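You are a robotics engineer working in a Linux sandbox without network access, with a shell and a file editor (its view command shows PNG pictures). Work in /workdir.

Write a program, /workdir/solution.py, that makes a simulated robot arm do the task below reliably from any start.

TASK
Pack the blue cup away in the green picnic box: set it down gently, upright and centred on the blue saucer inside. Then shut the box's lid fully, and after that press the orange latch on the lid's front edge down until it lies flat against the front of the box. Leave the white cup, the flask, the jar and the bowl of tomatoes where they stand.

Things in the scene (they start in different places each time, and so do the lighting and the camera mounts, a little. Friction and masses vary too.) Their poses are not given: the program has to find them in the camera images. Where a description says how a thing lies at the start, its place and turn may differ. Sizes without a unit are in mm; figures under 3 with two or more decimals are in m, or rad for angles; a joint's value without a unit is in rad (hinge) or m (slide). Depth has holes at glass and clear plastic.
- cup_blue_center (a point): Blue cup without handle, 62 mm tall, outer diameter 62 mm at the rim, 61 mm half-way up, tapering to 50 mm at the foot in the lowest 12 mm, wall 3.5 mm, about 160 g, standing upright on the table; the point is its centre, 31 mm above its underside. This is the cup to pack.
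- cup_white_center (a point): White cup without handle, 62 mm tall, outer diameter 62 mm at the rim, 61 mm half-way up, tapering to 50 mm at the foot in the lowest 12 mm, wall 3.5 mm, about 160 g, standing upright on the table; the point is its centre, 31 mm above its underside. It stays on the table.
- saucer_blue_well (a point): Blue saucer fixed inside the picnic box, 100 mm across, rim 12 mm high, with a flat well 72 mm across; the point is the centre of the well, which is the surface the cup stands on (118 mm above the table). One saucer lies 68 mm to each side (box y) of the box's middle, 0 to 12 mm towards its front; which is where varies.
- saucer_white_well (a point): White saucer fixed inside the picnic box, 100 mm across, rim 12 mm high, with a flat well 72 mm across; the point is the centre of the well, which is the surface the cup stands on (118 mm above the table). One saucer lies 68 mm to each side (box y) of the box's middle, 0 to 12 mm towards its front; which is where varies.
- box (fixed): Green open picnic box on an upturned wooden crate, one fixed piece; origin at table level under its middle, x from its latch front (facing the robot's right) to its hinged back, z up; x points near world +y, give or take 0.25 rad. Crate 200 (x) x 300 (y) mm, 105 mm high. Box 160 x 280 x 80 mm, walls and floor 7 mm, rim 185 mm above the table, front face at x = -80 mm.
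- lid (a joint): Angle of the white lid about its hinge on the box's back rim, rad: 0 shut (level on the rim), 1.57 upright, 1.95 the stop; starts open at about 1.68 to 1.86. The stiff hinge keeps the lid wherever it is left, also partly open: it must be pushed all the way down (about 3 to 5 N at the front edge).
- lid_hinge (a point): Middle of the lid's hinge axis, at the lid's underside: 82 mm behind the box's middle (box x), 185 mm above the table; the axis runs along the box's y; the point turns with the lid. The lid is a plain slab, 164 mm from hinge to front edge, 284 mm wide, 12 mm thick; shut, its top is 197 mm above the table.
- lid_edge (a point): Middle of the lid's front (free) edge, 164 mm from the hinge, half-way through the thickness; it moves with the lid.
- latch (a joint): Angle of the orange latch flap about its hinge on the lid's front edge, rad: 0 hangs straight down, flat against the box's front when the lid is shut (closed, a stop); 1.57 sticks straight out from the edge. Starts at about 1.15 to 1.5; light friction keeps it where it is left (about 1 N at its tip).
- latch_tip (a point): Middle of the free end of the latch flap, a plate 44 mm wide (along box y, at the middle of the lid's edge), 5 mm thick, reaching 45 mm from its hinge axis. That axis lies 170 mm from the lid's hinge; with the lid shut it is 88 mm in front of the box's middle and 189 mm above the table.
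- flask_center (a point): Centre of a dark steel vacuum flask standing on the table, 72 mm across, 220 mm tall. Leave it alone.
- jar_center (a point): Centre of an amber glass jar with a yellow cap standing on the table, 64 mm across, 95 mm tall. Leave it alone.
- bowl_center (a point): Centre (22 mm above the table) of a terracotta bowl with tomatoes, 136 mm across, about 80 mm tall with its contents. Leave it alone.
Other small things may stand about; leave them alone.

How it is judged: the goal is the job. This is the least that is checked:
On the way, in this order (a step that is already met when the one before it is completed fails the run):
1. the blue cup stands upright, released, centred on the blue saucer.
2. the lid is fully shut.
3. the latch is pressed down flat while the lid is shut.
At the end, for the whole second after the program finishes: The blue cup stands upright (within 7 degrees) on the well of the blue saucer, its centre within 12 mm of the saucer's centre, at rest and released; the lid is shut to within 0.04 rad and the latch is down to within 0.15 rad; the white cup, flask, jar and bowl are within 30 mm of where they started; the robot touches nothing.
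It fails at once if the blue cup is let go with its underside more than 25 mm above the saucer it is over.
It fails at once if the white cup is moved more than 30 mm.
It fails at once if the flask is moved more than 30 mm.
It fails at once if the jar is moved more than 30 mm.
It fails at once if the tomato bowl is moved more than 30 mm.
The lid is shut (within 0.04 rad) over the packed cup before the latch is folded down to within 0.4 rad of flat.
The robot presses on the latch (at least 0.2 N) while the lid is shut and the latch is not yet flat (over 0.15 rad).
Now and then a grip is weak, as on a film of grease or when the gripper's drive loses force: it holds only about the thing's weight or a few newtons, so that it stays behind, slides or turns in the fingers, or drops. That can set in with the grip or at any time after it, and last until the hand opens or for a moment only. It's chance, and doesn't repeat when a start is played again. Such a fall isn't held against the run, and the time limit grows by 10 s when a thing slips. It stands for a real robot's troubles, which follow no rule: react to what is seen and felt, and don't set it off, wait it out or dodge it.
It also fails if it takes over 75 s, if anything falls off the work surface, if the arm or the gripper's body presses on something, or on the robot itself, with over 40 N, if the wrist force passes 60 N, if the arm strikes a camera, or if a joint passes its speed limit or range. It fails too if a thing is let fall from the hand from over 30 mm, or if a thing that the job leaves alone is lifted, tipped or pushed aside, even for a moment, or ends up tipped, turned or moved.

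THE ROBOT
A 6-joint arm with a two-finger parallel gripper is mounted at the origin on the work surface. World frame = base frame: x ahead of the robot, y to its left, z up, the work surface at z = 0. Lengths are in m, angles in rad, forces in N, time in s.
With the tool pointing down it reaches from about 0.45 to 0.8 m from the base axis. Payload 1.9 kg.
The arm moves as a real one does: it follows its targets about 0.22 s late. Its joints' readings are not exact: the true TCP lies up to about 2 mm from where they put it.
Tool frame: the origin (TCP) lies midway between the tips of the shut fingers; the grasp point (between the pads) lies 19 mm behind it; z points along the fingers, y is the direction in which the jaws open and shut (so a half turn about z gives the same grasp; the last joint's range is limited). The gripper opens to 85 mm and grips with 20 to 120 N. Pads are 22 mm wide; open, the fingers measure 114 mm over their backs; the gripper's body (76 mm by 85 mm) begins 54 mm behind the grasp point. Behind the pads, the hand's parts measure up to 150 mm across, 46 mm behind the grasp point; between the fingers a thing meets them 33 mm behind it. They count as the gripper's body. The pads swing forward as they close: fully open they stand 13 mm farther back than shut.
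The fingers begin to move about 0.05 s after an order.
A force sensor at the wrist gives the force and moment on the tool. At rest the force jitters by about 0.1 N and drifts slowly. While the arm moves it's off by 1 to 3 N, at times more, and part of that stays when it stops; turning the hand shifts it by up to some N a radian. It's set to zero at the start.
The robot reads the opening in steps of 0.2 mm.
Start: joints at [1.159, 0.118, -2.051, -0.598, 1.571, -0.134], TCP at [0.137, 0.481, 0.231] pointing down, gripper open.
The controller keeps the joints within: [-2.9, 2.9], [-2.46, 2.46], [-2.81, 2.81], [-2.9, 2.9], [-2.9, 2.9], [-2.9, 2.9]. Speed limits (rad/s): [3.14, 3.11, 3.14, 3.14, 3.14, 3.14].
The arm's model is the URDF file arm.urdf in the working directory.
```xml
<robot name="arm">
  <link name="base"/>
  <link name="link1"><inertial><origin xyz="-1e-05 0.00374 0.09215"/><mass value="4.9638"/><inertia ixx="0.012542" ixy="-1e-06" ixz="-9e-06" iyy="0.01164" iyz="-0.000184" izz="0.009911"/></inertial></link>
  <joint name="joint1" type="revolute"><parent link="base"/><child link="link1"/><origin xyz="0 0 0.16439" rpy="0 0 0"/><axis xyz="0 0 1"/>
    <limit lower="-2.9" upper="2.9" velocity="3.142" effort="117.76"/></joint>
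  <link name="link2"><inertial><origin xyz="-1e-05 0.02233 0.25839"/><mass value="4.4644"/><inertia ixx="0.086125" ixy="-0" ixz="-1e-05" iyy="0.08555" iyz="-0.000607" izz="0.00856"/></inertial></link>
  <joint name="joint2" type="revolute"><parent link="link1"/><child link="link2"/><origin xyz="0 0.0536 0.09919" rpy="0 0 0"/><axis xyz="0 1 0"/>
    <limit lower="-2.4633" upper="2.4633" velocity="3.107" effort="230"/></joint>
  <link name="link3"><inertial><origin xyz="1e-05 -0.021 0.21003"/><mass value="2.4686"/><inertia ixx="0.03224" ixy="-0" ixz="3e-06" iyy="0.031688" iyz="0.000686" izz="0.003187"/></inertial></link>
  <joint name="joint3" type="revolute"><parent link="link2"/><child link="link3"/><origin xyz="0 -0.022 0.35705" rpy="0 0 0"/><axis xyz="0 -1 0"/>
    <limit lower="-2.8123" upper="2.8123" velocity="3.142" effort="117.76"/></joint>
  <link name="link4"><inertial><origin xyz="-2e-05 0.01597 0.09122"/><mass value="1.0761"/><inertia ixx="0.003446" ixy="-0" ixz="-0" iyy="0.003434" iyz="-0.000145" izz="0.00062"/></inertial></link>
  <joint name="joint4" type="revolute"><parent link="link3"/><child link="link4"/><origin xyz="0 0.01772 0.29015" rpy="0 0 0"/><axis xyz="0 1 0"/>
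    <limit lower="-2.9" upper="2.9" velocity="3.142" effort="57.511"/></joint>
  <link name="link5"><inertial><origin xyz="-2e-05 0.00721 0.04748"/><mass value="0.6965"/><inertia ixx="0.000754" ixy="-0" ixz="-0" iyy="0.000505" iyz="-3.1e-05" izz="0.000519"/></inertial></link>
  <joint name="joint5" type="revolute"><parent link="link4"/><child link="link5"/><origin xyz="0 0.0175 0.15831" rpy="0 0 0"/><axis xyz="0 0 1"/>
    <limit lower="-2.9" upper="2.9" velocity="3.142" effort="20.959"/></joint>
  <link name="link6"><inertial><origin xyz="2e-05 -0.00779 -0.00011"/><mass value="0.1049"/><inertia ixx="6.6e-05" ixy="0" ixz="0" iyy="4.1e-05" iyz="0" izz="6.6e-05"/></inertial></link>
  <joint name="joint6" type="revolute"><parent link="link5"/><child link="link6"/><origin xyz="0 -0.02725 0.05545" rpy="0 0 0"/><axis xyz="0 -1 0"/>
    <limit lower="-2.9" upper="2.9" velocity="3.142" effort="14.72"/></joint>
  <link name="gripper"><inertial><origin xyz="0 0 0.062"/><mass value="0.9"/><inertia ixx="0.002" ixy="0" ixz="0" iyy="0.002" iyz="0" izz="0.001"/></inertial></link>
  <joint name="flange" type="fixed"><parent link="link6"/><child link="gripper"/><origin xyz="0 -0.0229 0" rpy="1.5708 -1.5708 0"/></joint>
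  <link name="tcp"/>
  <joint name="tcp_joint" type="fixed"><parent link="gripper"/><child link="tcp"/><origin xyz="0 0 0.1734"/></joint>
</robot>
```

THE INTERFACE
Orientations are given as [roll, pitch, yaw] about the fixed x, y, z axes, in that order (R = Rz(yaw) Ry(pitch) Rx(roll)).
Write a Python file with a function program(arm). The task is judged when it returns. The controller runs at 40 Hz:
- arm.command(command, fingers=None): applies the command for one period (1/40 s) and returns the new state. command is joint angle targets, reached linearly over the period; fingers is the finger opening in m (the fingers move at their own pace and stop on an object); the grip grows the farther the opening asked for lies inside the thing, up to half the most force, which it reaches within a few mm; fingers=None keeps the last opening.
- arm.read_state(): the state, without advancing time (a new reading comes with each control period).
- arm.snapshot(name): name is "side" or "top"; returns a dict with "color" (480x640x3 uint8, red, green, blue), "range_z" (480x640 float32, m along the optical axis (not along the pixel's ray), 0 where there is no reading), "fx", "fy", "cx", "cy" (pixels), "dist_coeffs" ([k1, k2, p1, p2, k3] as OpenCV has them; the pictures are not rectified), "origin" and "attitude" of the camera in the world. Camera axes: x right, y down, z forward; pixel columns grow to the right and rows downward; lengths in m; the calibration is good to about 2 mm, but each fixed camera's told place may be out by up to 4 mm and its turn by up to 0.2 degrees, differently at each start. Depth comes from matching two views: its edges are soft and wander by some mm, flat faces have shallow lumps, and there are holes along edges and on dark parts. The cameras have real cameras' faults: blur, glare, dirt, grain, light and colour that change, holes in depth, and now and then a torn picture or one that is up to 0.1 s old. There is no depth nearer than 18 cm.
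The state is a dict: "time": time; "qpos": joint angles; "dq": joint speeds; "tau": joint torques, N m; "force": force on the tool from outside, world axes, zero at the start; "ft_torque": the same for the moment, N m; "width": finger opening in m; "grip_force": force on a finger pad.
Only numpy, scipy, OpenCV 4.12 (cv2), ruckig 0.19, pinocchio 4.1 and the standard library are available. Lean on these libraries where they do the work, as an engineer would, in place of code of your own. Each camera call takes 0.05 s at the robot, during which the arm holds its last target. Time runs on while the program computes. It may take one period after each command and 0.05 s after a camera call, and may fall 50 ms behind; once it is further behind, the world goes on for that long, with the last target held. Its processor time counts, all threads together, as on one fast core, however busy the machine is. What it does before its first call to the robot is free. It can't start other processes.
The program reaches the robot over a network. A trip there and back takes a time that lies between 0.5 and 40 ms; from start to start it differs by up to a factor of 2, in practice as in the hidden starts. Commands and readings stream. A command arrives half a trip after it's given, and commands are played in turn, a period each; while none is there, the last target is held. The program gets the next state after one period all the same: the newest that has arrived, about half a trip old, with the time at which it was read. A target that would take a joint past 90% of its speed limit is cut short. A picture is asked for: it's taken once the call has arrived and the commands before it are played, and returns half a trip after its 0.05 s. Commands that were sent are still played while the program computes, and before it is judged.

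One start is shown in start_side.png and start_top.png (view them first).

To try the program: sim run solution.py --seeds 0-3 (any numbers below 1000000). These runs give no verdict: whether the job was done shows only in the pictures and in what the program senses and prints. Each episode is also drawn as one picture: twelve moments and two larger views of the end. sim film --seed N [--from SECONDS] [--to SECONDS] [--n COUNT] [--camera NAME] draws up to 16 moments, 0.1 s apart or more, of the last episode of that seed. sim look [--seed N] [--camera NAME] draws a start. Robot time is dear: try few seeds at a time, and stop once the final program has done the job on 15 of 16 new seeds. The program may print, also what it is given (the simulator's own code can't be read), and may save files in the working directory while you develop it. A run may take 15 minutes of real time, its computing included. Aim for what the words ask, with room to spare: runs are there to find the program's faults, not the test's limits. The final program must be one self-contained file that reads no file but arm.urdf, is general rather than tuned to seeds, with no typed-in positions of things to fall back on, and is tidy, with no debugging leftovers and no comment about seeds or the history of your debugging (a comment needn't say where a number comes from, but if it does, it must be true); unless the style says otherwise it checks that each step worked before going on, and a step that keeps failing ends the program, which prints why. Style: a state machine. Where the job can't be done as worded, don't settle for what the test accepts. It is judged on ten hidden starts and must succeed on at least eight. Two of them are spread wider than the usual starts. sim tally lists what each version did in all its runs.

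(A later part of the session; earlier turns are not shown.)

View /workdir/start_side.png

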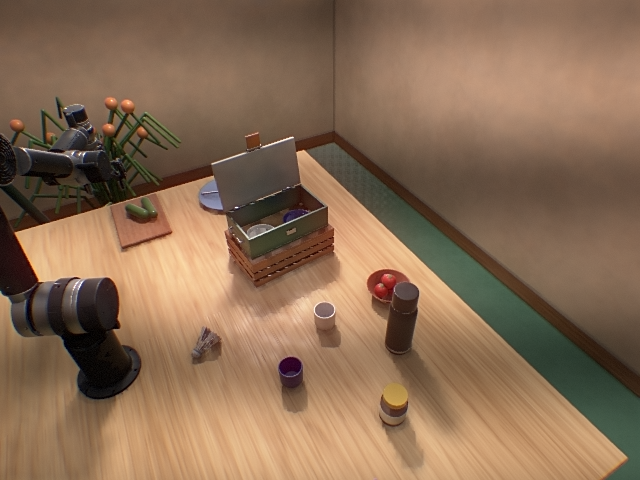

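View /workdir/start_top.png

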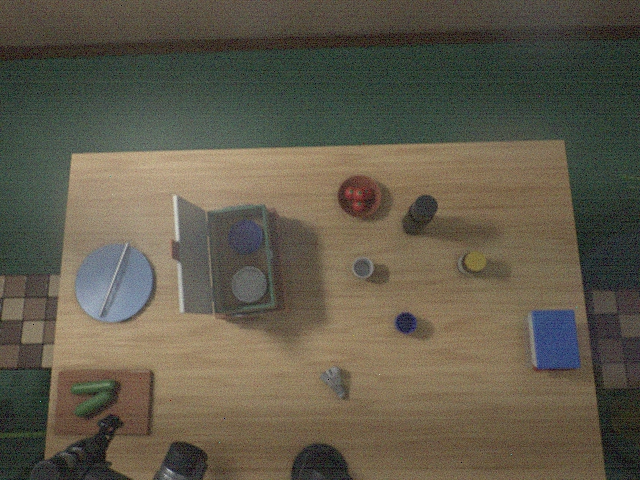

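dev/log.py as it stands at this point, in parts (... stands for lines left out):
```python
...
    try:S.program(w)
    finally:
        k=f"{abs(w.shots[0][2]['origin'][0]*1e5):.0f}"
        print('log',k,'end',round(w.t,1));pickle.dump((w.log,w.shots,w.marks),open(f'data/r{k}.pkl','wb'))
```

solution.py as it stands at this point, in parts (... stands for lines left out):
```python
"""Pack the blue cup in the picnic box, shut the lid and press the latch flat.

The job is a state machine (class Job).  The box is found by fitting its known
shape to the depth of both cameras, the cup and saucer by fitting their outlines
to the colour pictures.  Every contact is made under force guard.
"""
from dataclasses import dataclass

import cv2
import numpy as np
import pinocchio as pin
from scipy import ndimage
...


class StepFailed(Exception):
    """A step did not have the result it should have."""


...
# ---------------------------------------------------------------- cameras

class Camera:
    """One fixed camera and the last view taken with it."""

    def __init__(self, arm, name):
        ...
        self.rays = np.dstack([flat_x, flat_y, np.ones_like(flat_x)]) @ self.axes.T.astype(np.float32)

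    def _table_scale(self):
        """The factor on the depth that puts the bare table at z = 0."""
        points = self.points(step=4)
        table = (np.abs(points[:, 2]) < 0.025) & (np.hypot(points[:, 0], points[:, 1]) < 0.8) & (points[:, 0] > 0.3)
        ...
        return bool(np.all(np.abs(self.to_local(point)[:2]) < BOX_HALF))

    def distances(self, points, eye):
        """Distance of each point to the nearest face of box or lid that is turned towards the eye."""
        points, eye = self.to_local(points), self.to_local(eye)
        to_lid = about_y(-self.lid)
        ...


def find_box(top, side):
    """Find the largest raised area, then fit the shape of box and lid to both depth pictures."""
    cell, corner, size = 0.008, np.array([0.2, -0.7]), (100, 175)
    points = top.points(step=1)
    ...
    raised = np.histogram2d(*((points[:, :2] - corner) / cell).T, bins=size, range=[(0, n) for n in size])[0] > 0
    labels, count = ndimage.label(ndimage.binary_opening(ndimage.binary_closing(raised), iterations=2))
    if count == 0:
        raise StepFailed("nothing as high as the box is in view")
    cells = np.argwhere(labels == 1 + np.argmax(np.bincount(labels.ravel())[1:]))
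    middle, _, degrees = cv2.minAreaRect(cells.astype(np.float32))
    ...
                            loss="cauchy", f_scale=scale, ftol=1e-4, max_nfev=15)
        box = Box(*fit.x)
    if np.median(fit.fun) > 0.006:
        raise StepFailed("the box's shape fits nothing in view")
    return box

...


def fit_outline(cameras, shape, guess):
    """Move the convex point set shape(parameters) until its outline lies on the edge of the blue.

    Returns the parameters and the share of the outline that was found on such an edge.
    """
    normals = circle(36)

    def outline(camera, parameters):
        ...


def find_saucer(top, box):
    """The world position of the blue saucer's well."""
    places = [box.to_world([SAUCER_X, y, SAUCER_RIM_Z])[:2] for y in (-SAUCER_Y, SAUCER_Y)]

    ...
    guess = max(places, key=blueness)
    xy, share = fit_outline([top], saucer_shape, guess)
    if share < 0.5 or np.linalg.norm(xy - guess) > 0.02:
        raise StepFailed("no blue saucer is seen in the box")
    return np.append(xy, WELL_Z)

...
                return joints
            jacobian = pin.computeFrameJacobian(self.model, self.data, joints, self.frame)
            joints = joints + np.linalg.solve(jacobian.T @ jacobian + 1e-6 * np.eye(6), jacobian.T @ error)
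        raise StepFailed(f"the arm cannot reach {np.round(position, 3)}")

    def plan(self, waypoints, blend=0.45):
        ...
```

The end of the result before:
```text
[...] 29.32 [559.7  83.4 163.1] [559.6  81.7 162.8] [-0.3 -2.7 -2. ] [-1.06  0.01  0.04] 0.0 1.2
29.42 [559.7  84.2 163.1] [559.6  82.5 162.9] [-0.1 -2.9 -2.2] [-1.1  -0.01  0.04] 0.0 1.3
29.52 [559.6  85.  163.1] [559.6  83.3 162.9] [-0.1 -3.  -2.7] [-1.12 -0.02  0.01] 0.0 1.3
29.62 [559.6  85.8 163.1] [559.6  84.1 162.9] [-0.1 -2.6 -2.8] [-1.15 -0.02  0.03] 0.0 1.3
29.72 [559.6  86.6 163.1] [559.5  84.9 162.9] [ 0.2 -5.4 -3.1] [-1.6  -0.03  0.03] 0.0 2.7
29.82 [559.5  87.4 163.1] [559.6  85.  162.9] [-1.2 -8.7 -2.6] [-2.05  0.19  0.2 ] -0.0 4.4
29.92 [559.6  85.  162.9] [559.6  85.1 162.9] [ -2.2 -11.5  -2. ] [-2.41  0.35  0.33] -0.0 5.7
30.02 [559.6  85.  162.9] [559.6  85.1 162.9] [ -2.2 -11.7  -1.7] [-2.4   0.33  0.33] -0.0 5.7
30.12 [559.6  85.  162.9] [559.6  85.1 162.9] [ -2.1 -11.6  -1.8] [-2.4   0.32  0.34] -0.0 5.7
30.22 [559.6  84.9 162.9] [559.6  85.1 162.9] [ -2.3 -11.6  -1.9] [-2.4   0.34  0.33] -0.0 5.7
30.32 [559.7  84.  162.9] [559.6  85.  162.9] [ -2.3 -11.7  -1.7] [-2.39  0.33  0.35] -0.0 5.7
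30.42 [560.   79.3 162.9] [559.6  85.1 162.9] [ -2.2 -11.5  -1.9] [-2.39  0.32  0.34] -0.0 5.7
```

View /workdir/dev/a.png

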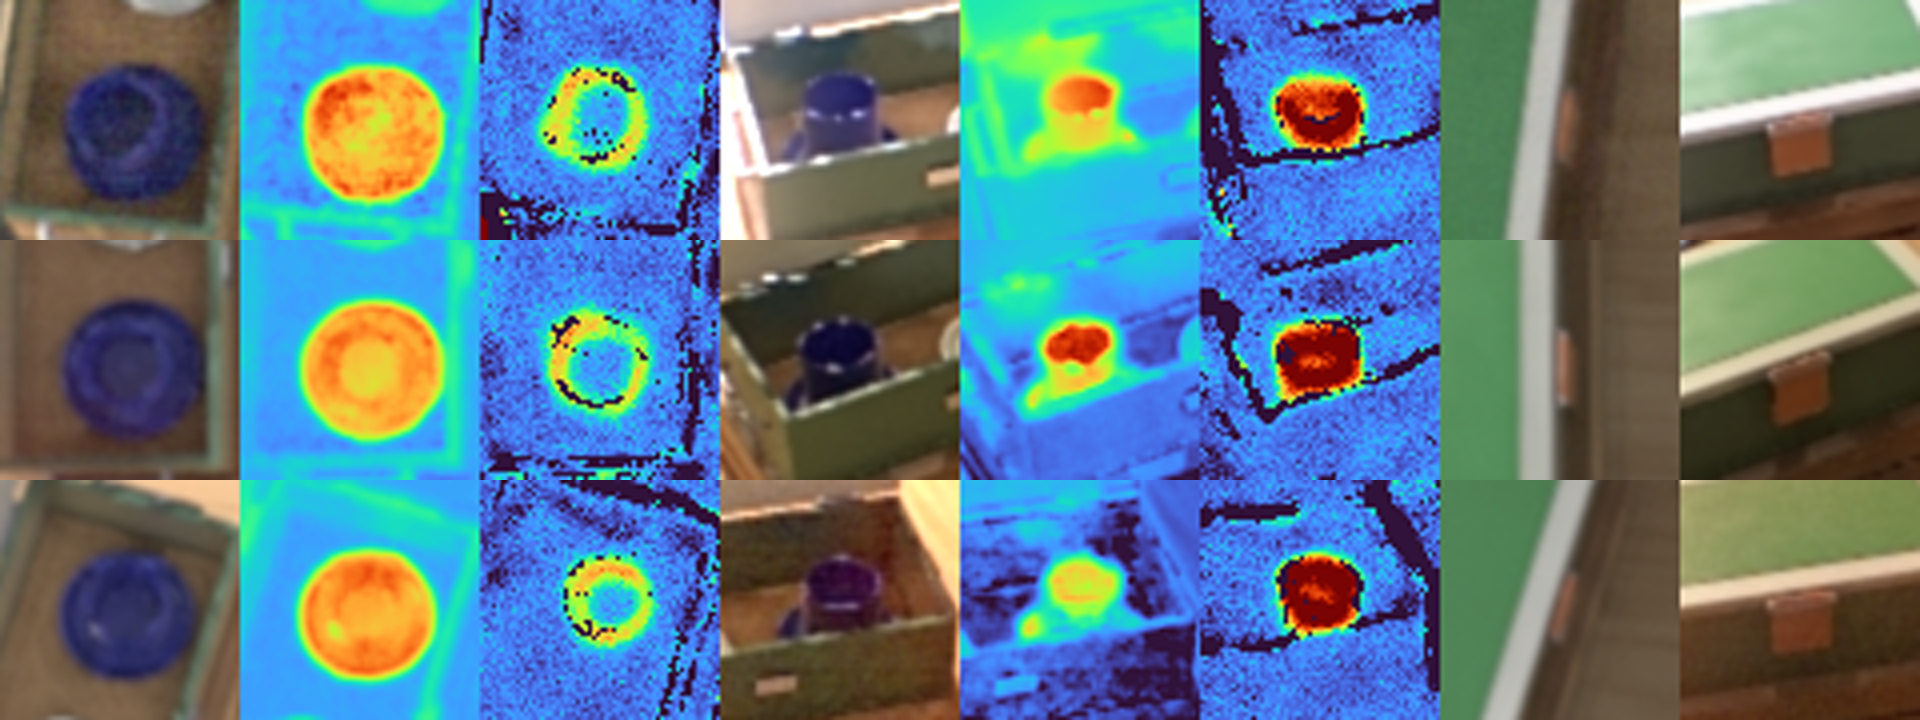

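```bash
cd /workdir; cat > solution.py <<'E'
"""Pack the blue cup in the picnic box, shut the lid and press the latch flat.

The job is a state machine (class Job).  The box is found by fitting its known
shape to the depth of both cameras, the cup and the saucer by fitting their
outlines to the colour pictures.  Cup, lid and latch are brought to rest by
feel, and each is then checked in the cameras.  A cup that slips from the hand
is looked for again, stood up if it has fallen over, and packed anew.

Lengths are in m, angles in rad, forces in N.
"""
from collections import Counter, deque
from dataclasses import dataclass, replace
from enum import Enum, auto

import cv2
import numpy as np
import pinocchio as pin
from scipy import ndimage
from scipy.optimize import least_squares
from scipy.spatial.distance import cdist
from scipy.spatial.transform import Rotation, Slerp

cv2.setNumThreads(1)

UP = np.array([0.0, 0.0, 1.0])

# The things.  Box frame: origin on the table, x from latch to hinge, z up.
CUP_RADIUS = 0.031  # also half its height
CUP_PROFILE = ((-0.031, 0.025), (-0.019, 0.030), (0.031, 0.031))  # (along the axis, radius)
SAUCER_RADIUS, SAUCER_RIM_Z, WELL_Z = 0.050, 0.124, 0.118
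SAUCER_X, SAUCER_Y = -0.006, 0.068
BOX_INSIDE, BOX_FRONT_X, BOX_RIM_Z = np.array([0.073, 0.133]), -0.080, 0.185
BOX_SOLIDS = np.array([  # low and high corners of crate, floor and four walls
    [[-0.100, -0.150, 0.000], [0.100, 0.150, 0.105]],
    [[-0.080, -0.140, 0.105], [0.080, 0.140, 0.112]],
    [[-0.080, -0.140, 0.105], [-0.073, 0.140, 0.185]],
    [[0.073, -0.140, 0.105], [0.080, 0.140, 0.185]],
    [[-0.080, -0.140, 0.105], [0.080, -0.133, 0.185]],
    [[-0.080, 0.133, 0.105], [0.080, 0.140, 0.185]]])
LID_HINGE, LID_THICKNESS = np.array([0.082, 0.0, 0.185]), 0.012
LID_SOLID = np.array([[-0.164, -0.142, 0.0], [0.0, 0.142, LID_THICKNESS]])  # about its hinge
LATCH_HINGE, LATCH_THICKNESS = np.array([-0.088, 0.0, 0.189]), 0.005

# The arm and hand.
PERIOD, SETTLE_TIME = 1 / 40, 0.3
FAST, MEDIUM, GENTLE, SLOW, CREEP = 0.40, 0.12, 0.06, 0.02, 0.005  # tool speeds, m/s
TURN_SPEED, JOINT_SPEED = 1.7, 1.7  # rad/s
WIDE, AJAR, GRIP, SHUT = 0.085, 0.076, 0.040, 0.0  # finger openings
HELD_WIDTHS, FIRM_GRIP = (0.052, 0.068), 20.0
GRASP_POINT, GRASP_ROOM = 0.019, 0.028  # behind the TCP; how far a thing may reach behind that
FINGERTIP = np.array([0.011, 0.007])  # half sizes of the shut fingers' tip along tool x and y
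BUMP_FORCE, TOUCH_FORCE, STOP_FORCE = 30.0, 3.5, 7.0

# The job.
APPROACH = 0.06  # straight run along the fingers to and from a grasp
SLIDE = 0.035  # how far the cup can slide down in the fingers and still be held
TRAVEL_Z, OVER_LID_Z = 0.30, 0.38
LID_PUSH_RADIUS, LID_PUSH_Y = 0.135, 0.11  # where the fingers push the lid, well beside the latch
LATCH_PUSH_RADIUS, LATCH_TILT = 0.032, 0.6
MAX_FAILURES, MAX_GRASPS = 4, 7


class StepFailed(Exception):
    """A step did not have the result it should have."""


class OutOfReach(StepFailed):
    """The arm cannot take a pose."""


def about_y(angle):
    return Rotation.from_rotvec([0.0, angle, 0.0])


def about_z(angle):
    return Rotation.from_rotvec([0.0, 0.0, angle])


def circle(count):
    angles = np.linspace(0, 2 * np.pi, count, endpoint=False)
    return np.column_stack([np.cos(angles), np.sin(angles)])


def at_height(point, height):
    return np.array([point[0], point[1], height])


def level_distance(points, centre):
    return np.linalg.norm(np.asarray(points)[..., :2] - centre[:2], axis=-1)


# -------------------------------------------------------------------- cameras

class Camera:
    """One fixed camera and the last view taken with it."""

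    def __init__(self, arm, name):
        self.arm, self.name = arm, name
        self.rays = None

    def look(self):
        """Take a view as the median of three frames, which drops a torn or old one."""
        shots = [self.arm.snapshot(self.name) for _ in range(3)]
        if self.rays is None:
            self._set_up(shots[0])

        def median(key):
            first, second, third = (shot[key] for shot in shots)
            return np.clip(third, np.minimum(first, second), np.maximum(first, second))

        red, green, blue = cv2.split(cv2.GaussianBlur(median("color").astype(np.float32), (0, 0), 0.7))
        self.blue_excess = blue - (red + green) / 2
        self.blueness = self.blue_excess / (blue + (red + green) / 2 + 10)
        self.depth = median("range_z")
        self.depth[self.depth <= 0] = np.nan
        self.depth *= self._table_scale()

    def _set_up(self, shot):
        self.matrix = np.array([[shot["fx"], 0, shot["cx"]], [0, shot["fy"], shot["cy"]], [0, 0, 1]])
        self.distortion = np.asarray(shot["dist_coeffs"], float)
        self.origin = np.array(shot["origin"], float)
        self.axes = Rotation.from_euler("xyz", shot["attitude"]).as_matrix()
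        x, y = cv2.initInverseRectificationMap(self.matrix, self.distortion, np.eye(3), np.eye(3),
                                               shot["range_z"].shape[::-1], cv2.CV_32FC1)
        self.rays = np.dstack([x, y, np.ones_like(x)]) @ self.axes.T.astype(np.float32)

    def _table_scale(self):
        """The factor on the depth that puts the bare table at z = 0."""
        x, y, z = self.points(step=4).T
        table = (np.abs(z) < 0.025) & (np.hypot(x, y) < 0.8) & (x > 0.3)
        if not table.any():
            raise StepFailed(f"the {self.name} camera does not see the table")
        return self.origin[2] / (self.origin[2] - np.median(z[table]))

    def points(self, step=1, where=True):
        """World points of every step-th pixel that has a depth and lies in the mask."""
        depth = self.depth[::step, ::step]
        chosen = np.isfinite(depth) & where
        return self.origin + self.rays[::step, ::step][chosen] * depth[chosen, None]

    def project(self, points):
        local = (np.reshape(points, (-1, 3)) - self.origin) @ self.axes
        return cv2.projectPoints(local, np.zeros(3), np.zeros(3), self.matrix, self.distortion)[0][:, 0]

    def on_level(self, points, height):
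        """Where the lines of sight to these points meet the level plane at this height."""
        rays = points - self.origin
        return self.origin + rays * (height - self.origin[2]) / rays[..., 2:]


def sample(image, pixels):
    return ndimage.map_coordinates(image, [pixels[..., 1], pixels[..., 0]], order=1, mode="nearest")


def fit_outline(cameras, shape, guess, in_sight=None):
    """Move the convex point set shape(parameters) until its outline lies on the edge of the blue.

    in_sight(camera, points) tells which points can show such an edge.  Returns the
    parameters and the outline's mean miss in pixels, each point's counted up to 2.
    """
    normals = circle(36)

    def outline(camera, parameters):
        points = shape(parameters)
        pixels = camera.project(points)
        farthest = np.argmax(pixels @ normals.T, axis=0)
        return pixels[farthest], points[farthest]

    def extents(parameters):
        return np.concatenate([np.sum(outline(camera, parameters)[0] * normals, axis=1) for camera in cameras])

    def misses(unknowns):
        # The last unknown is how far blur moves the whole edge outwards.
        parameters, swell = unknowns[:-1], unknowns[-1]
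        return np.concatenate([(extents(parameters) + swell - edges)[usable], (parameters - guess) / 0.01, [2 * swell]])

    best = np.array(guess, float)
    for reach in (6.0, 4.0, 2.5):
        steps = np.arange(-reach, reach + 0.01, 0.25)
        profiles, usable = [], []
        for camera in cameras:
            pixels, points = outline(camera, best)
            profiles.append(sample(camera.blue_excess, pixels[:, None] + steps[:, None] * normals[:, None]))
            usable.append(in_sight(camera, points) if in_sight else np.ones(len(normals), bool))
        usable = np.concatenate(usable)
        slopes = ndimage.gaussian_filter1d(np.concatenate(profiles), 3, order=1, mode="nearest")
        edges = extents(best) + steps[np.argmin(slopes, axis=1)]
        fit = least_squares(misses, np.append(best, 0.0), x_scale=np.append(np.full(len(best), 0.003), 1.0),
                            loss="cauchy", f_scale=0.7, ftol=1e-2, max_nfev=8)
        best = fit.x[:-1]
    return best, np.minimum(np.abs(fit.fun[:usable.sum()]), 2.0).mean() if usable.any() else 2.0


# ------------------------------------------------------------------------ box

@dataclass
class Box:
    x: float
    y: float
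    yaw: float
    lid: float

    def to_world(self, points):
        return about_z(self.yaw).apply(points) + [self.x, self.y, 0.0]

    def to_local(self, points):
        return about_z(-self.yaw).apply(np.subtract(points, [self.x, self.y, 0.0]))

    def encloses(self, points, margin=0.0):
        """Whether the points lie between the walls, as seen from above."""
        return np.all(np.abs(self.to_local(points)[..., :2]) < BOX_INSIDE - margin, axis=-1)

    def distances(self, points, eye):
        """Distance of each point to the nearest face of box or lid that is turned towards the eye."""
        points, eye = self.to_local(points), self.to_local(eye)
        to_lid = about_y(-self.lid)
        parts = [(solid, points, eye) for solid in BOX_SOLIDS]
        parts.append((LID_SOLID, to_lid.apply(points - LID_HINGE), to_lid.apply(eye - LID_HINGE)))
        nearest = np.full(len(points), np.inf)
        for (low, high), local, viewer in parts:
            outside = (local - np.clip(local, low, high)) ** 2
            total = outside.sum(axis=1)
            for axis, level in enumerate(np.clip(viewer, low, high)):
                if level != viewer[axis]:
                    nearest = np.minimum(nearest, total - outside[:, axis] + (local[:, axis] - level) ** 2)
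        return np.sqrt(np.maximum(nearest, 0.0))

    def clouds(self, cameras, lowest):
        """Each camera's points in the space that box and lid can take up, with the camera's place."""
        clouds = []
        for camera in cameras:
            points = camera.points(step=3)
            x, y, z = self.to_local(points).T
            clouds.append((points[(np.abs(x - 0.02) < 0.15) & (np.abs(y) < 0.18) & (z > lowest) & (z < 0.36)],
                           camera.origin))
        return clouds

    def misses(self, clouds):
        return np.concatenate([self.distances(points, eye) for points, eye in clouds])


def find_box(top, side):
    """Find the largest raised area, then fit the shape of box and lid to both depth pictures."""
    cell, corner, size = 0.008, np.array([0.2, -0.7]), (100, 175)  # a grid over the table ahead
    points = top.points()
    points = points[(points[:, 2] > 0.09) & (points[:, 2] < 0.19)]
    raised = np.histogram2d(*((points[:, :2] - corner) / cell).T, bins=size, range=[(0, n) for n in size])[0] > 0
    labels, count = ndimage.label(ndimage.binary_opening(ndimage.binary_closing(raised), iterations=2))
    if count == 0:
        raise StepFailed("nothing as high as the box is in view")
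    cells = np.argwhere(labels == 1 + np.argmax(np.bincount(labels.ravel())[1:]))
    middle, _, degrees = cv2.minAreaRect(cells.astype(np.float32))
    box = Box(*(corner + cell * (np.array(middle) + 0.5)), yaw=np.radians((degrees - 45) % 90 + 45), lid=1.77)

    for scale in (0.012, 0.004):
        clouds = box.clouds((top, side), lowest=0.03)
        fit = least_squares(lambda pose: Box(*pose).misses(clouds), [box.x, box.y, box.yaw, box.lid],
                            x_scale=[1, 1, 7, 10], loss="cauchy", f_scale=scale, ftol=1e-4, max_nfev=15)
        box = Box(*fit.x)
    if np.median(fit.fun) > 0.007:
        raise StepFailed("the box's shape fits nothing in view")
    return box


def measure_lid(cameras, box):
    """The lid angle that best fits the depth pictures."""
    clouds = box.clouds(cameras, lowest=0.15)

    def misfit(angle):
        return np.minimum(replace(box, lid=angle).misses(clouds), 0.015).sum()

    rough = min(np.arange(0.0, 2.0, 0.1), key=misfit)
    return min(rough + np.arange(-0.05, 0.06, 0.01), key=misfit)


def measure_latch(side, box):
    """How far the latch stands out from the box's front, measured against the wall beside it."""
    x, y, z = box.to_local(side.points()).T
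    front = (np.abs(x - BOX_FRONT_X + 0.025) < 0.045) & (z > 0.135) & (z < 0.195)
    latch, wall = front & (np.abs(y) < 0.015), front & (np.abs(y) > 0.04) & (np.abs(y) < 0.11)
    if latch.sum() < 20 or wall.sum() < 20:
        raise StepFailed("the latch is not in view")
    return np.median(x[wall]) - np.percentile(x[latch], 15)


def find_saucer(top, box):
    """The world position of the blue saucer's well."""
    def disc(xy, radius=SAUCER_RADIUS):
        return np.column_stack([xy + radius * circle(64), np.full(64, SAUCER_RIM_Z)])

    places = [box.to_world([SAUCER_X, y, 0.0])[:2] for y in (-SAUCER_Y, SAUCER_Y)]
    guess = max(places, key=lambda xy: np.median(sample(top.blueness, top.project(disc(xy, 0.03)))))
    xy, miss = fit_outline([top], disc, guess)
    if miss > 1.0 or np.linalg.norm(xy - guess) > 0.02:
        raise StepFailed("no blue saucer is seen in the box")
    return at_height(xy, WELL_Z)


# ------------------------------------------------------------------------ cup

@dataclass
class Cup:
    centre: np.ndarray
    axis: np.ndarray  # from foot to mouth

    @property
    def upright(self):
        return self.axis[2] > 0.7

    @property
    def inverted(self):
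        return self.axis[2] < -0.7

    def surface(self):
        """Rings of points that span the cup's outside."""
        ring = circle(40) @ np.linalg.svd([self.axis])[2][1:]
        return np.concatenate([self.centre + along * self.axis + radius * ring for along, radius in CUP_PROFILE])

    def distances(self, points):
        """Distance of each point to the cup's wall or bottom."""
        along = (points - self.centre) @ self.axis
        out = np.linalg.norm(points - self.centre - np.outer(along, self.axis), axis=1)
        wall = np.hypot(out - np.interp(along, *zip(*CUP_PROFILE)), np.maximum(np.abs(along) - CUP_RADIUS, 0))
        foot, foot_radius = CUP_PROFILE[0]
        return np.minimum(wall, np.hypot(along - foot, np.maximum(out - foot_radius, 0)))


def blue_spots(top):
    """Where a cup on the table would be to show as each cup-sized blue spot in the top view."""
    smooth = cv2.GaussianBlur(top.blueness, (0, 0), 1.5)
    spots = []
    for level in (0.22, 0.14, 0.06, -0.02):
        _, _, stats, centres = cv2.connectedComponentsWithStats((smooth > level).astype(np.uint8))
        for area, (column, row) in zip(stats[1:, cv2.CC_STAT_AREA], np.rint(centres[1:]).astype(int)):
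            spot = top.on_level(top.origin + top.rays[row, column], CUP_RADIUS)
            reachable = spot[0] > 0.15 and np.hypot(*spot[:2]) < 0.9
            if 120 < area < 800 and reachable and all(level_distance(spot, other) > 0.02 for other in spots):
                spots.append(spot)
    return spots


def find_standing_cup(top, side):
    """Find the upright cup on the table, and shift the cameras' told places to agree on it."""
    def shape(xy):
        return Cup(at_height(xy, CUP_RADIUS), UP).surface()

    def blueness(xy):
        return np.median(sample(top.blueness, top.project(Cup(at_height(xy, CUP_RADIUS), UP).surface() * 0.5
                                                          + at_height(xy, CUP_RADIUS) * 0.5)))

    fits = [fit_outline([top], shape, spot[:2]) for spot in blue_spots(top)]
    cup_shaped = [xy for xy, miss in fits if miss < 0.7]
    if not cup_shaped:
        raise StepFailed("no blue cup is seen on the table")
    from_top = max(cup_shaped, key=blueness)
    from_side, miss = fit_outline([side], shape, from_top)
    gap = from_side - from_top if miss < 0.7 and level_distance(from_side, from_top) < 0.02 else np.zeros(2)
    top.origin[:2] += 0.4 * gap
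    side.origin[:2] -= 0.6 * gap
    return Cup(at_height(from_top + 0.4 * gap, CUP_RADIUS), UP)


def fit_cup(cameras, box, spot, in_sight=None):
    """The pose, standing or lying, of a cup near the spot, and how badly it fits."""
    clouds = []
    for camera in cameras:
        points = camera.points(where=camera.blueness > np.median(camera.blueness) + 0.12)
        points = points[(np.linalg.norm(points - spot, axis=1) < 0.06) & (points[:, 2] > spot[2] - 0.012)]
        if len(points):
            clouds.append(points[box.distances(points, camera.origin) > 0.008])
    if sum(map(len, clouds)) < 40:
        return None, np.inf
    points = np.concatenate(clouds)

    def standing(axis):
        return lambda p: Cup(at_height(p, spot[2]), axis)

    def lying(p):
        # The heading is held as an arc on the rim, so that all parameters are lengths.
        return Cup(at_height(p, spot[2]), about_z(p[2] / CUP_RADIUS).apply([1.0, 0.0, 0.0]))

    starts = [(standing(UP), spot[:2]), (standing(-UP), spot[:2])]
    starts += [(lying, np.append(spot[:2], CUP_RADIUS * heading)) for heading in np.arange(8) * np.pi / 4]
    fits = []
    for pose, guess in starts:
        guess = least_squares(lambda p: pose(p).distances(points), guess, loss="soft_l1", f_scale=0.004,
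                              ftol=1e-3, max_nfev=12).x
        parameters, miss = fit_outline(cameras, lambda p: pose(p).surface(), guess, in_sight)
        cup = pose(parameters)
        fits.append((cup, miss + np.minimum(cup.distances(points), 0.015).mean() / 0.004))
    return min(fits, key=lambda fit: fit[1])


def find_loose_cup(top, side, box, well):
    """Find the cup wherever it has come to rest, in the box or on the table."""
    def in_sight(camera, points):
        through_opening = box.encloses(camera.on_level(points, BOX_RIM_Z), margin=0.004)
        return through_opening & (level_distance(camera.on_level(points, SAUCER_RIM_Z), well) > SAUCER_RADIUS + 0.004)

    points = top.points(where=top.blueness > np.median(top.blueness) + 0.2)
    inside = points[box.encloses(points, margin=0.008) & (np.abs(points[:, 2] - 0.175) < 0.035)]
    fits = []
    if len(inside) > 40:
        fits.append(fit_cup((top, side), box, at_height(np.mean(inside, axis=0), WELL_Z + CUP_RADIUS), in_sight))
    if not fits or fits[0][1] > 2.0:
        fits += [fit_cup((top, side), box, spot) for spot in blue_spots(top)]
    cup, misfit = min(fits, key=lambda fit: fit[1], default=(None, np.inf))
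    if misfit > 3.0:
        raise StepFailed("the blue cup is nowhere to be seen")
    return cup


# ------------------------------------------------------------------------ arm

def tool(yaw, tilt=0.0, lean=0.0):
    """The tool pointing down with its x axis at this yaw.

    Tilt swings the wrist towards that x axis, lean towards the left of it.
    """
    return Rotation.from_euler("xyz", [np.pi - lean, tilt, yaw])


class Robot:
    """Moves the tool through waypoints, each (position, rotation, speed), and watches the forces."""

    def __init__(self, arm):
        self.model = pin.buildModelFromUrdf("arm.urdf")
        self.data = self.model.createData()
        self.frame = self.model.getFrameId("tcp")
        self.arm = arm
        self.state = arm.read_state()
        self.home = np.array(self.state["qpos"], float)
        self.target = self.home
        self.forces = deque([np.array(self.state["force"])], maxlen=3)

    def pose(self, joints=None):
        """The tool's position and rotation at these joint angles, by default at the last target."""
        pin.framesForwardKinematics(self.model, self.data, self.target if joints is None else joints)
        placement = self.data.oMf[self.frame]
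        return placement.translation.copy(), Rotation.from_matrix(placement.rotation)

    @property
    def position(self):
        return self.pose(np.array(self.state["qpos"]))[0]

    @property
    def force(self):
        return np.mean(self.forces, axis=0)

    @property
    def holding(self):
        return HELD_WIDTHS[0] < self.state["width"] < HELD_WIDTHS[1]

    def solve(self, position, matrix, joints=None):
        """Joint angles for a tool pose, near the given ones or else in the start's posture."""
        if joints is None:
            bearing = np.arctan2(position[1], position[0])
            joints = np.array([bearing, *self.home[1:5], np.arctan2(*np.array([
                [np.sin(bearing), -np.cos(bearing)], [np.cos(bearing), np.sin(bearing)]]) @ matrix[:2, 0])])
        goal = pin.SE3(matrix, position)
        for _ in range(30):
            pin.framesForwardKinematics(self.model, self.data, joints)
            error = pin.log6(self.data.oMf[self.frame].actInv(goal)).vector
            if np.linalg.norm(error) < 1e-5:
                if np.all(np.abs(joints) < self.model.upperPositionLimit - 0.04) and joints[2] < -0.3:
                    return joints
                break
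            step = np.linalg.lstsq(pin.computeFrameJacobian(self.model, self.data, joints, self.frame), error)[0]
            joints = joints + step / max(1.0, np.abs(step).max() / 0.3)
        raise OutOfReach(f"the arm cannot reach {np.round(position, 3)}")

    def spheres(self, joints):
        """Centres and radii of spheres that cover the open hand, the wrist and the forearm."""
        tcp, turn = self.pose(joints)
        elbow, wrist, roll = (self.data.oMi[index] for index in (3, 4, 5))
        across, along = wrist.rotation[:, 1], roll.rotation[:, 2]
        hand = [((0, side * y, -back), radius) for side in (-1, 1) for y, back, radius in (
            (0.044, 0.015, 0.011), (0.044, 0.035, 0.011), (0.048, 0.055, 0.013), (0.055, 0.08, 0.02))]
        hand += [((0, 0, -back), 0.045) for back in (0.11, 0.15, 0.2, 0.25)]
        root = roll.translation - 0.158 * along
        links = np.concatenate([np.linspace(root - 0.1 * across, root, 3), np.linspace(root, roll.translation, 4),
                                np.linspace(elbow.translation, wrist.translation, 6) - 0.03 * across])
        return (np.concatenate([tcp + turn.apply([centre for centre, _ in hand]), links]),
                np.array([radius for _, radius in hand] + [0.045] * len(links)))

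    def plan(self, waypoints, blend=0.45):
        """Joint targets, one a period, with starts, corners and stops rounded over the blend time.

        The tool moves in cylinder coordinates, so that long moves swing round the base.
        """
        def polar(point):
            return np.array([np.hypot(point[0], point[1]), np.arctan2(point[1], point[0]), point[2]])

        path, times = [self.target], [0.0]
        last, last_turn = self.pose()
        for end, turn, speed in waypoints:
            angle = (last_turn.inv() * turn).magnitude()
            count = 1 + int(max(np.linalg.norm(end - last) / 0.015, angle / 0.06))
            radius, bearing, height = np.linspace(polar(last), polar(end), count + 1)[1:].T
            positions = np.column_stack([radius * np.cos(bearing), radius * np.sin(bearing), height])
            turns = Slerp([0, count], Rotation.concatenate([last_turn, turn]))(np.arange(1, count + 1))
            for position, matrix in zip(positions, turns.as_matrix()):
                path.append(self.solve(position, matrix, path[-1]))
                times.append(times[-1] + max(np.linalg.norm(position - last) / speed, angle / count / TURN_SPEED,
                                             np.abs(path[-1] - path[-2]).max() / JOINT_SPEED, 1e-6))
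                last = position
            last_turn = turn
        ticks = np.arange(-blend / 2, times[-1] + blend / 2 + PERIOD, PERIOD)
        targets = np.column_stack([np.interp(ticks, times, joint) for joint in np.transpose(path)])
        window = np.hanning(2 * int(blend / 2 / PERIOD) + 1)
        return ndimage.convolve1d(targets, window / window.sum(), axis=0, mode="nearest")

    def can_follow(self, waypoints):
        try:
            self.plan(waypoints)
        except OutOfReach:
            return False
        return True

    def _step(self, target, fingers=None):
        self.target = target
        self.state = self.arm.command(target, fingers)
        self.forces.append(np.array(self.state["force"]))

    def wait(self, seconds, fingers=None):
        for _ in range(round(seconds / PERIOD)):
            self._step(self.target, fingers)

    def _follow(self, targets, fingers=None, carrying=False):
        """Play the targets and let the arm settle, yielding each period; stop at a bump or a lost cup."""
        targets = np.concatenate([targets, np.tile(targets[-1], (round(SETTLE_TIME / PERIOD), 1))])
        for index, target in enumerate(targets):
            self._step(target, fingers)
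            if np.linalg.norm(self.force) > BUMP_FORCE:
                for earlier in targets[index::-1][:round(0.8 / PERIOD)]:
                    self._step(earlier)
                raise StepFailed("the arm bumped into something")
            if carrying and not self.holding:
                self.wait(SETTLE_TIME)
                raise StepFailed("the cup slipped from the fingers")
            yield

    def move(self, waypoints, fingers=None, carrying=False):
        for _ in self._follow(self.plan(waypoints), fingers, carrying):
            pass

    def feel(self, waypoints, direction, limit, carrying=False):
        """Move until the force against the direction has grown by the limit; tell whether it has."""
        rest = self.force
        for _ in self._follow(self.plan(waypoints, blend=0.2), carrying=carrying):
            if (rest - self.force) @ direction > limit:
                self.target = np.array(self.state["qpos"])
                self.wait(SETTLE_TIME)
                return True
        return False


# ------------------------------------------------------------ choice of grasp

class Obstacles:
    """The box and everything else but the cup, as upright columns (x, y, top)."""

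    def __init__(self, top, box, cup):
        points = top.points(step=3)
        x, y, _ = box.to_local(points).T
        on_box = (np.abs(x - 0.02) < 0.145) & (np.abs(y) < 0.175)
        standing = (points[:, 2] > 0.02) & (points[:, 2] < 0.3) & (points[:, 0] > 0.2) & (points[:, 0] < 1.0)
        # Thin walls look lower in the depth picture than they are.
        self.things = points[standing & ~on_box & (level_distance(points, cup.centre) > 0.048)] + 0.025 * UP

        edges = []
        for (x0, y0, _), (x1, y1, z) in BOX_SOLIDS[[0, 2, 3, 4, 5]]:
            corners = np.array([[x0, y0, z], [x1, y0, z], [x1, y1, z], [x0, y1, z]])
            edges += zip(corners, np.roll(corners, 1, axis=0))
        for radius, half_width in ((0.08, 0.142), (0.164, 0.142), (0.215, 0.022)):
            edges.append(LID_HINGE + about_y(box.lid).apply([[-radius, y, 0.0] for y in (-half_width, half_width)]))
        outline = np.concatenate([np.linspace(a, b, 1 + int(np.linalg.norm(b - a) / 0.01)) for a, b in edges])
        self.columns = np.concatenate([self.things, box.to_world(outline)])

    def gaps(self, centres, radii):
        """Free space round each sphere."""
        above = np.maximum(centres[:, 2:] - self.columns[:, 2], 0.0)
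        squares = cdist(centres[:, :2], self.columns[:, :2], "sqeuclidean") + above ** 2
        return np.minimum(np.sqrt(squares.min(axis=1)), centres[:, 2]) - radii

    def height_between(self, start, end):
        """The highest thing, or the box's rim, that a cup carried from start to end must pass over."""
        near = cdist(self.things[:, :2], np.linspace(start[:2], end[:2], 20)).min(axis=1) < 0.13
        return self.things[near, 2].max(initial=BOX_RIM_Z)


@dataclass
class Stance:
    """A tool pose at which the cup is gripped or let go."""
    position: np.ndarray
    turn: Rotation
    joints: np.ndarray
    crowding: float

    @property
    def backed_off(self):
        return self.position - APPROACH * self.turn.apply(UP)


def stance_at(robot, obstacles, position, turn):
    """The stance at this pose, or None if it is out of reach or has no room."""
    try:
        joints = robot.solve(position, turn.as_matrix())
    except OutOfReach:
        return None
    centres, radii = robot.spheres(joints)
    gaps = np.minimum(obstacles.gaps(centres, radii), obstacles.gaps(centres - APPROACH * turn.apply(UP), radii))
    if gaps.min() < -0.006:
        return None
    return Stance(position, turn, joints, np.sum(np.maximum(1 - gaps / 0.025, 0.0) ** 2))


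def grip_position(cup, turn):
    """The TCP's position for gripping the cup near one end, as deep as the hand has room for."""
    fingers = turn.apply(UP)
    anchor = cup.centre + 0.010 * (-cup.axis if cup.inverted else cup.axis)
    behind = np.max((anchor - cup.surface()) @ fingers)
    return anchor + (GRASP_POINT - max(behind - GRASP_ROOM, 0.0)) * fingers


def rank_transfers(robot, obstacles, cup, goals):
    """Pairs of stances (pick, place) that bring the cup to one of the goals, roomiest first.

    An upright cup stays upright.  Any other is given a quarter turn about the line between
    the pads, which lays an inverted cup down and stands a lying one up.
    """
    yaws = np.arange(24) * np.pi / 12
    if cup.upright:
        tilts = [(0.0, 0.0, 0.0), (0.25, 0.25, 1.0)]  # at the pick, at the place, cost
    elif cup.inverted:
        tilts = [(np.pi / 4, -np.pi / 4, 0.0)]
    else:
        tilts = [(tilt, max(tilt - np.pi / 2, -1.25), 2 * (np.pi / 4 - tilt)) for tilt in (np.pi / 4, 0.55, 0.3, 0.0)]

    ranked = []
    for pick_tilt, place_tilt, cost in tilts:
        if cup.upright or cup.inverted:
            turns = [tool(yaw, pick_tilt) for yaw in yaws]
        else:
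            turns = [tool(np.arctan2(cup.axis[1], cup.axis[0]), pick_tilt)]
        picks = list(filter(None, (stance_at(robot, obstacles, grip_position(cup, turn), turn) for turn in turns)))
        if not picks:
            continue
        offset, axis = picks[0].turn.inv().apply([picks[0].position - cup.centre, cup.axis])
        places = []
        for turn in (tool(yaw, place_tilt) for yaw in yaws):
            drop = Cup(np.zeros(3), turn.apply(axis)).surface()[:, 2].min()
            places += [stance_at(robot, obstacles, goal - drop * UP + turn.apply(offset), turn) for goal in goals]
        for pick in picks:
            for place in filter(None, places):
                effort = 0.1 * (pick.turn.inv() * place.turn).magnitude() + 0.05 * abs(pick.joints[5] - robot.target[5])
                ranked.append((cost + pick.crowding + place.crowding + effort, pick, place))
    return [(pick, place) for _, pick, place in sorted(ranked, key=lambda entry: entry[0])]


# -------------------------------------------------------------- state machine

class State(Enum):
    SURVEY = auto()
    GRASP = auto()
    CARRY = auto()
    CHECK_CUP = auto()
    SHUT_LID = auto()
    PRESS_LATCH = auto()
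    CHECK_LATCH = auto()
    DONE = auto()


class Job:
    """Each state's method checks its own result and returns the next state, or raises StepFailed."""

    def __init__(self, arm):
        self.robot = Robot(arm)
        self.top, self.side = Camera(arm, "top"), Camera(arm, "side")
        self.box = self.well = self.cup = self.free_spot = self.obstacles = self.lid_turn = None
        self.pick = self.place = None
        self.grasps = 0
        self.cup_was_set_down = False

    def run(self):
        # state: (its step, the state to go to when that fails)
        steps = {State.SURVEY: (self.survey, State.SURVEY),
                 State.GRASP: (self.grasp, State.CHECK_CUP),
                 State.CARRY: (self.carry, State.CHECK_CUP),
                 State.CHECK_CUP: (self.check_cup, State.CHECK_CUP),
                 State.SHUT_LID: (self.shut_lid, State.SHUT_LID),
                 State.PRESS_LATCH: (self.press_latch, State.CHECK_LATCH),
                 State.CHECK_LATCH: (self.check_latch, State.CHECK_LATCH)}
        state, failures = State.SURVEY, Counter()
        while state is not State.DONE:
            step, fallback = steps[state]
            try:
                state = step()
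            except StepFailed as failure:
                failures[state] += 1
                self.report(f"{state.name} failed: {failure}")
                if failures[state] >= MAX_FAILURES:
                    self.report(f"giving up, as {state.name} has failed {MAX_FAILURES} times")
                    return
                state = State.CARRY if state is State.CARRY and self.robot.holding else fallback
        self.report("done: the cup is packed, the lid shut and the latch down")

    def report(self, text):
        print(f"{self.robot.state['time']:5.1f} s  {text}")

    def look(self):
        self.top.look()
        self.side.look()

    # Routes

    def over_lid(self):
        """Waypoints from in front of the open lid to behind it, where the arm is out of the cameras' way."""
        return [(self.box.to_world([x, LID_PUSH_Y, OVER_LID_Z]), self.lid_turn, FAST) for x in (-0.01, 0.18)]

    def route_to(self, pick):
        """Waypoints from behind the lid to the start of the pick's approach."""
        position, turn = self.robot.pose()
        return [(at_height(position, OVER_LID_Z), turn, FAST), *self.over_lid()[::-1],
                (at_height(pick.backed_off, TRAVEL_Z), pick.turn, FAST), (pick.backed_off, pick.turn, FAST)]

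    def route_between(self, pick, place):
        """Waypoints that carry the cup to just over its place, with room for it to slide in the fingers."""
        height = self.obstacles.height_between(pick.position, place.position) + SLIDE + 0.03
        return [(pick.position + 0.02 * UP, pick.turn, MEDIUM), (at_height(pick.position, height), pick.turn, FAST),
                (at_height(place.position, height), place.turn, FAST),
                (place.position + (SLIDE + 0.06) * UP, place.turn, FAST),
                (place.position + SLIDE * UP, place.turn, MEDIUM)]

    def fingertip_on(self, hinge, angle, point, normal, turn):
        """The TCP's position when the shut fingers touch a point on a flap that stands at this angle."""
        swing = about_y(angle)
        outward = (about_z(self.box.yaw) * swing).apply(normal)
        return self.box.to_world(hinge + swing.apply(point)) + outward * (np.abs(turn.inv().apply(outward)[:2]) @ FINGERTIP)

    def lid_point(self, angle, gap=0.0):
        return self.fingertip_on(LID_HINGE, angle, [-LID_PUSH_RADIUS, LID_PUSH_Y, LID_THICKNESS + gap], UP, self.lid_turn)

    def lid_sweep(self):
        """Waypoints that come down behind the lid and swing it nearly shut."""
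        angle, turn = max(self.box.lid, 0.15), self.lid_turn
        start = self.lid_point(angle, gap=0.04)
        return [(at_height(start, max(start[2], OVER_LID_Z)), turn, FAST), (start, turn, FAST),
                (self.lid_point(angle, gap=0.018), turn, MEDIUM),
                *[(self.lid_point(on_way), turn, 0.09) for on_way in np.linspace(angle - 0.08, 0.07, 20)]]

    # States

    def survey(self):
        self.look()
        self.cup = find_standing_cup(self.top, self.side)
        self.free_spot = at_height(self.cup.centre, 0.0)
        self.box = find_box(self.top, self.side)
        self.well = find_saucer(self.top, self.box)
        self.obstacles = Obstacles(self.top, self.box, self.cup)
        # Leaning the hand lengthens the arm's reach behind the lid.
        for lean in (0.0, 0.25, 0.5, 0.7):
            self.lid_turn = tool(self.box.yaw, lean=lean)
            if self.robot.can_follow(self.over_lid() + self.lid_sweep()):
                self.report(f"cup at {self.cup.centre[:2].round(3)}, saucer at {self.well[:2].round(3)}")
                return State.GRASP
        raise StepFailed("the lid is out of reach")

    def choose_transfer(self):
        goals = [self.well] if self.cup.upright else [self.free_spot]
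        if not self.cup.upright and not self.box.encloses(self.cup.centre):
            goals.append(at_height(self.cup.centre, 0.0))
        for pick, place in rank_transfers(self.robot, self.obstacles, self.cup, goals)[:25]:
            leaving = [(place.backed_off, place.turn, FAST), (at_height(place.backed_off, TRAVEL_Z), place.turn, FAST)]
            if self.robot.can_follow(self.route_to(pick) + self.route_between(pick, place) + leaving + self.over_lid()):
                return pick, place
        raise StepFailed("the hand has no room to take the cup and set it down")

    def grasp(self):
        robot = self.robot
        self.grasps += 1
        if self.grasps > MAX_GRASPS:
            raise StepFailed(f"the cup is still not packed after {MAX_GRASPS} grasps")
        self.cup_was_set_down = False
        self.pick, self.place = self.choose_transfer()
        pick = self.pick
        opening = AJAR if self.box.encloses(self.cup.centre) else WIDE
        robot.move(self.route_to(pick), fingers=opening)
        speed = GENTLE if self.grasps == 1 else GENTLE / 2
        if robot.feel([(pick.position, pick.turn, speed)], pick.turn.apply(UP), STOP_FORCE):
            raise StepFailed("the fingers met something on their way round the cup")
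        for _ in range(3):
            robot.wait(0.6, fingers=GRIP)
            width, force = robot.state["width"], robot.state["grip_force"]
            if robot.holding and force > FIRM_GRIP:
                return State.CARRY
            self.report(f"poor grip: {1000 * width:.0f} mm at {force:.0f} N")
            robot.wait(0.5, fingers=opening)
        raise StepFailed("the fingers get no firm grip on the cup")

    def carry(self):
        robot, place = self.robot, self.place
        position, turn = robot.pose()
        robot.move(self.route_between(replace(self.pick, position=position, turn=turn), place), carrying=True)

        # A touch that comes early counts only when it is felt twice at the same height.
        expected, last_touch = place.position[2], np.inf
        while True:
            descent = [(place.position + 0.005 * UP, place.turn, SLOW), (place.position - 0.006 * UP, place.turn, 0.008)]
            touched = robot.feel(descent, -UP, TOUCH_FORCE, carrying=True)
            height = robot.position[2]
            if not touched or height < expected + 0.008 or height > last_touch - 0.001:
                break
            last_touch = height
        robot.wait(0.4, fingers=AJAR)
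        self.cup_was_set_down = touched and abs(height - expected) < 0.004
        self.report(f"cup let go {1000 * (height - expected):+.1f} mm from the expected height"
                    + ("" if touched else ", with no touch felt"))
        return State.CHECK_CUP

    def check_cup(self):
        robot = self.robot
        position, turn = robot.pose()
        if self.box.to_local(position)[0] < LID_HINGE[0] or position[2] < OVER_LID_Z - 0.01:
            clear = position - APPROACH * turn.apply(UP)
            robot.move([(clear, turn, MEDIUM), (at_height(clear, max(clear[2], TRAVEL_Z)), turn, FAST), *self.over_lid()])
        self.look()
        self.cup = find_loose_cup(self.top, self.side, self.box, self.well)
        offset = level_distance(self.cup.centre, self.well)
        stands = "upright" if self.cup.upright else "upside down" if self.cup.inverted else "on its side"
        self.report(f"cup is {stands}, {1000 * offset:.1f} mm from the saucer's centre")
        if self.cup.upright and offset < (0.007 if self.cup_was_set_down else 0.004):
            return State.SHUT_LID
        return State.GRASP

    def shut_lid(self):
        robot, turn = self.robot, self.lid_turn
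        position, turn_now = robot.pose()
        robot.move([(at_height(position, OVER_LID_Z), turn_now, FAST), *self.lid_sweep()], fingers=SHUT)
        shut = self.lid_point(0.0)
        stopped = robot.feel([(shut + 0.003 * UP, turn, SLOW), (shut - 0.008 * UP, turn, CREEP)], -UP, STOP_FORCE)
        gap = robot.position[2] - shut[2]
        robot.move([(at_height(shut, TRAVEL_Z), turn, FAST)])
        self.side.look()
        self.box.lid = measure_lid([self.side], self.box)
        self.report(f"lid stopped {1000 * gap:+.1f} mm from the expected height and is seen at {self.box.lid:.2f} rad")
        if not stopped or gap > 0.004 or self.box.lid > 0.1:
            raise StepFailed("the lid is not fully shut")
        return State.PRESS_LATCH

    def press_latch(self):
        robot, turn = self.robot, tool(self.box.yaw, tilt=-LATCH_TILT)
        inward = about_z(self.box.yaw).apply([1.0, 0.0, 0.0])

        def latch_point(angle, gap=0.0):
            return self.fingertip_on(LATCH_HINGE, angle, [-LATCH_THICKNESS / 2 - gap, 0.0, -LATCH_PUSH_RADIUS],
                                     [-1.0, 0.0, 0.0], turn)

        start = latch_point(np.pi / 2, gap=0.015)
        robot.move([(start + 0.05 * UP, turn, FAST), (start, turn, MEDIUM),
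                    *[(latch_point(angle), turn, 0.04) for angle in np.linspace(np.pi / 2, 0.35, 12)]])
        # The last stretch slopes down, so that the fingers' friction holds the lid shut.
        end = robot.pose()[0] + 0.02 * inward - 0.009 * UP
        stopped = robot.feel([(end, turn, 0.007)], inward, STOP_FORCE)
        gap = (latch_point(0.0) - robot.position) @ inward
        self.report(f"latch stopped {1000 * gap:+.1f} mm from the expected place")
        if not stopped or gap > 0.008:
            raise StepFailed("the latch was not felt to reach its stop")
        self.latch_felt_flat = True
        return State.CHECK_LATCH

    def check_latch(self):
        robot = self.robot
        position, turn = robot.pose()
        if position[2] < TRAVEL_Z - 0.01:
            clear = position + about_z(self.box.yaw).apply([-0.035, 0.0, 0.0])
            robot.move([(clear, turn, MEDIUM), (at_height(clear, 0.26), turn, FAST),
                        (self.box.to_world([0.0, LID_PUSH_Y, TRAVEL_Z + 0.03]), self.lid_turn, FAST)])
        self.side.look()
        self.box.lid, stand_out = measure_lid([self.side], self.box), measure_latch(self.side, self.box)
        self.report(f"lid is seen at {self.box.lid:.2f} rad, the latch {1000 * stand_out:.0f} mm proud of the front")
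        if self.box.lid > 0.1:
            return State.SHUT_LID
        return State.DONE if self.latch_felt_flat and stand_out < 0.02 else State.PRESS_LATCH


def program(arm):
    Job(arm).run()
E
cat > dev/off.py <<'E'
import pickle,sys,numpy as np,time;sys.path.insert(0,'.')
import solution as S
Q0=np.array([1.159, 0.118, -2.051, -0.598, 1.571, -0.134])
class A:
    def __init__(s,shots):s.s=iter(shots)
    def snapshot(s,n):return next(s.s)[2]
    def read_state(s):return {'qpos':Q0,'force':np.zeros(3),'time':0}
if __name__=='__main__':
  for k in sys.argv[1:]:
    log,shots,marks=pickle.load(open(f'data/r{k}.pkl','rb'));j=S.Job(A(shots));t=time.process_time();j.survey();t1=time.process_time()
    p,q=j.choose_transfer();t2=time.process_time()
    print([(s.turn.as_euler('xyz').round(2),round(s.crowding,2),s.position.round(3)) for s in(p,q)],j.box.yaw)
    j.look();t3=time.process_time();c=S.find_loose_cup(j.top,j.side,j.box,j.well);t4=time.process_time();print(c.axis,((c.centre-j.well)*1e3).round(1),np.diff([t,t1,t2,t3,t4]).round(2))
    print('open',j.box.lid,S.measure_lid([j.side],j.box))
    for _ in range(2):
        j.look();print(S.measure_lid([j.side],j.box),S.measure_latch(j.side,j.box))
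E
OMP_NUM_THREADS=1 python3 dev/off.py 35729 37056 34826
```

```text
  0.0 s  cup at [ 0.455 -0.222], saucer at [0.554 0.182]
[(array([3.14, 0.  , 0.52]), np.float64(0.0), array([ 0.455, -0.222,  0.022])), (array([3.14, 0.  , 0.52]), np.float64(0.11), array([0.554, 0.182, 0.14 ]))] 1.3717543640447765
[0. 0. 1.] [ 6.2  4.8 31. ] [0.25 0.06 0.01 0.23]
open 1.7081626347792087 1.7000000000000002
0.010000000000000009 0.03671035484255976
0.010000000000000009 0.009957846517141447
  0.0 s  cup at [ 0.499 -0.38 ], saucer at [0.485 0.167]
[(array([-3.14,  0.  , -0.79]), np.float64(0.0), array([ 0.499, -0.38 ,  0.022])), (array([-3.14,  0.  , -0.79]), np.float64(0.33), array([0.485, 0.167, 0.14 ]))] 1.6130021801378533
[0. 0. 1.] [ 0.9 -2.8 31. ] [0.21 0.07 0.01 0.22]
open 1.7521388294995375 1.75
-0.019999999999999997 0.03885702986949073
-0.019999999999999997 0.014151456787632355
  0.0 s  cup at [ 0.434 -0.378], saucer at [0.684 0.061]
[(array([-3.14,  0.  , -1.05]), np.float64(0.0), array([ 0.434, -0.378,  0.022])), (array([-3.14,  0.  , -1.05]), np.float64(0.25), array([0.684, 0.061, 0.14 ]))] 1.3618363070550756
[0. 0. 1.] [-1.9 -0.5 31. ] [0.21 0.07 0.01 0.22]
open 1.7647559112831472 1.77
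0.010000000000000009 0.0384675749139365
0.010000000000000009 0.013684188309010706
```

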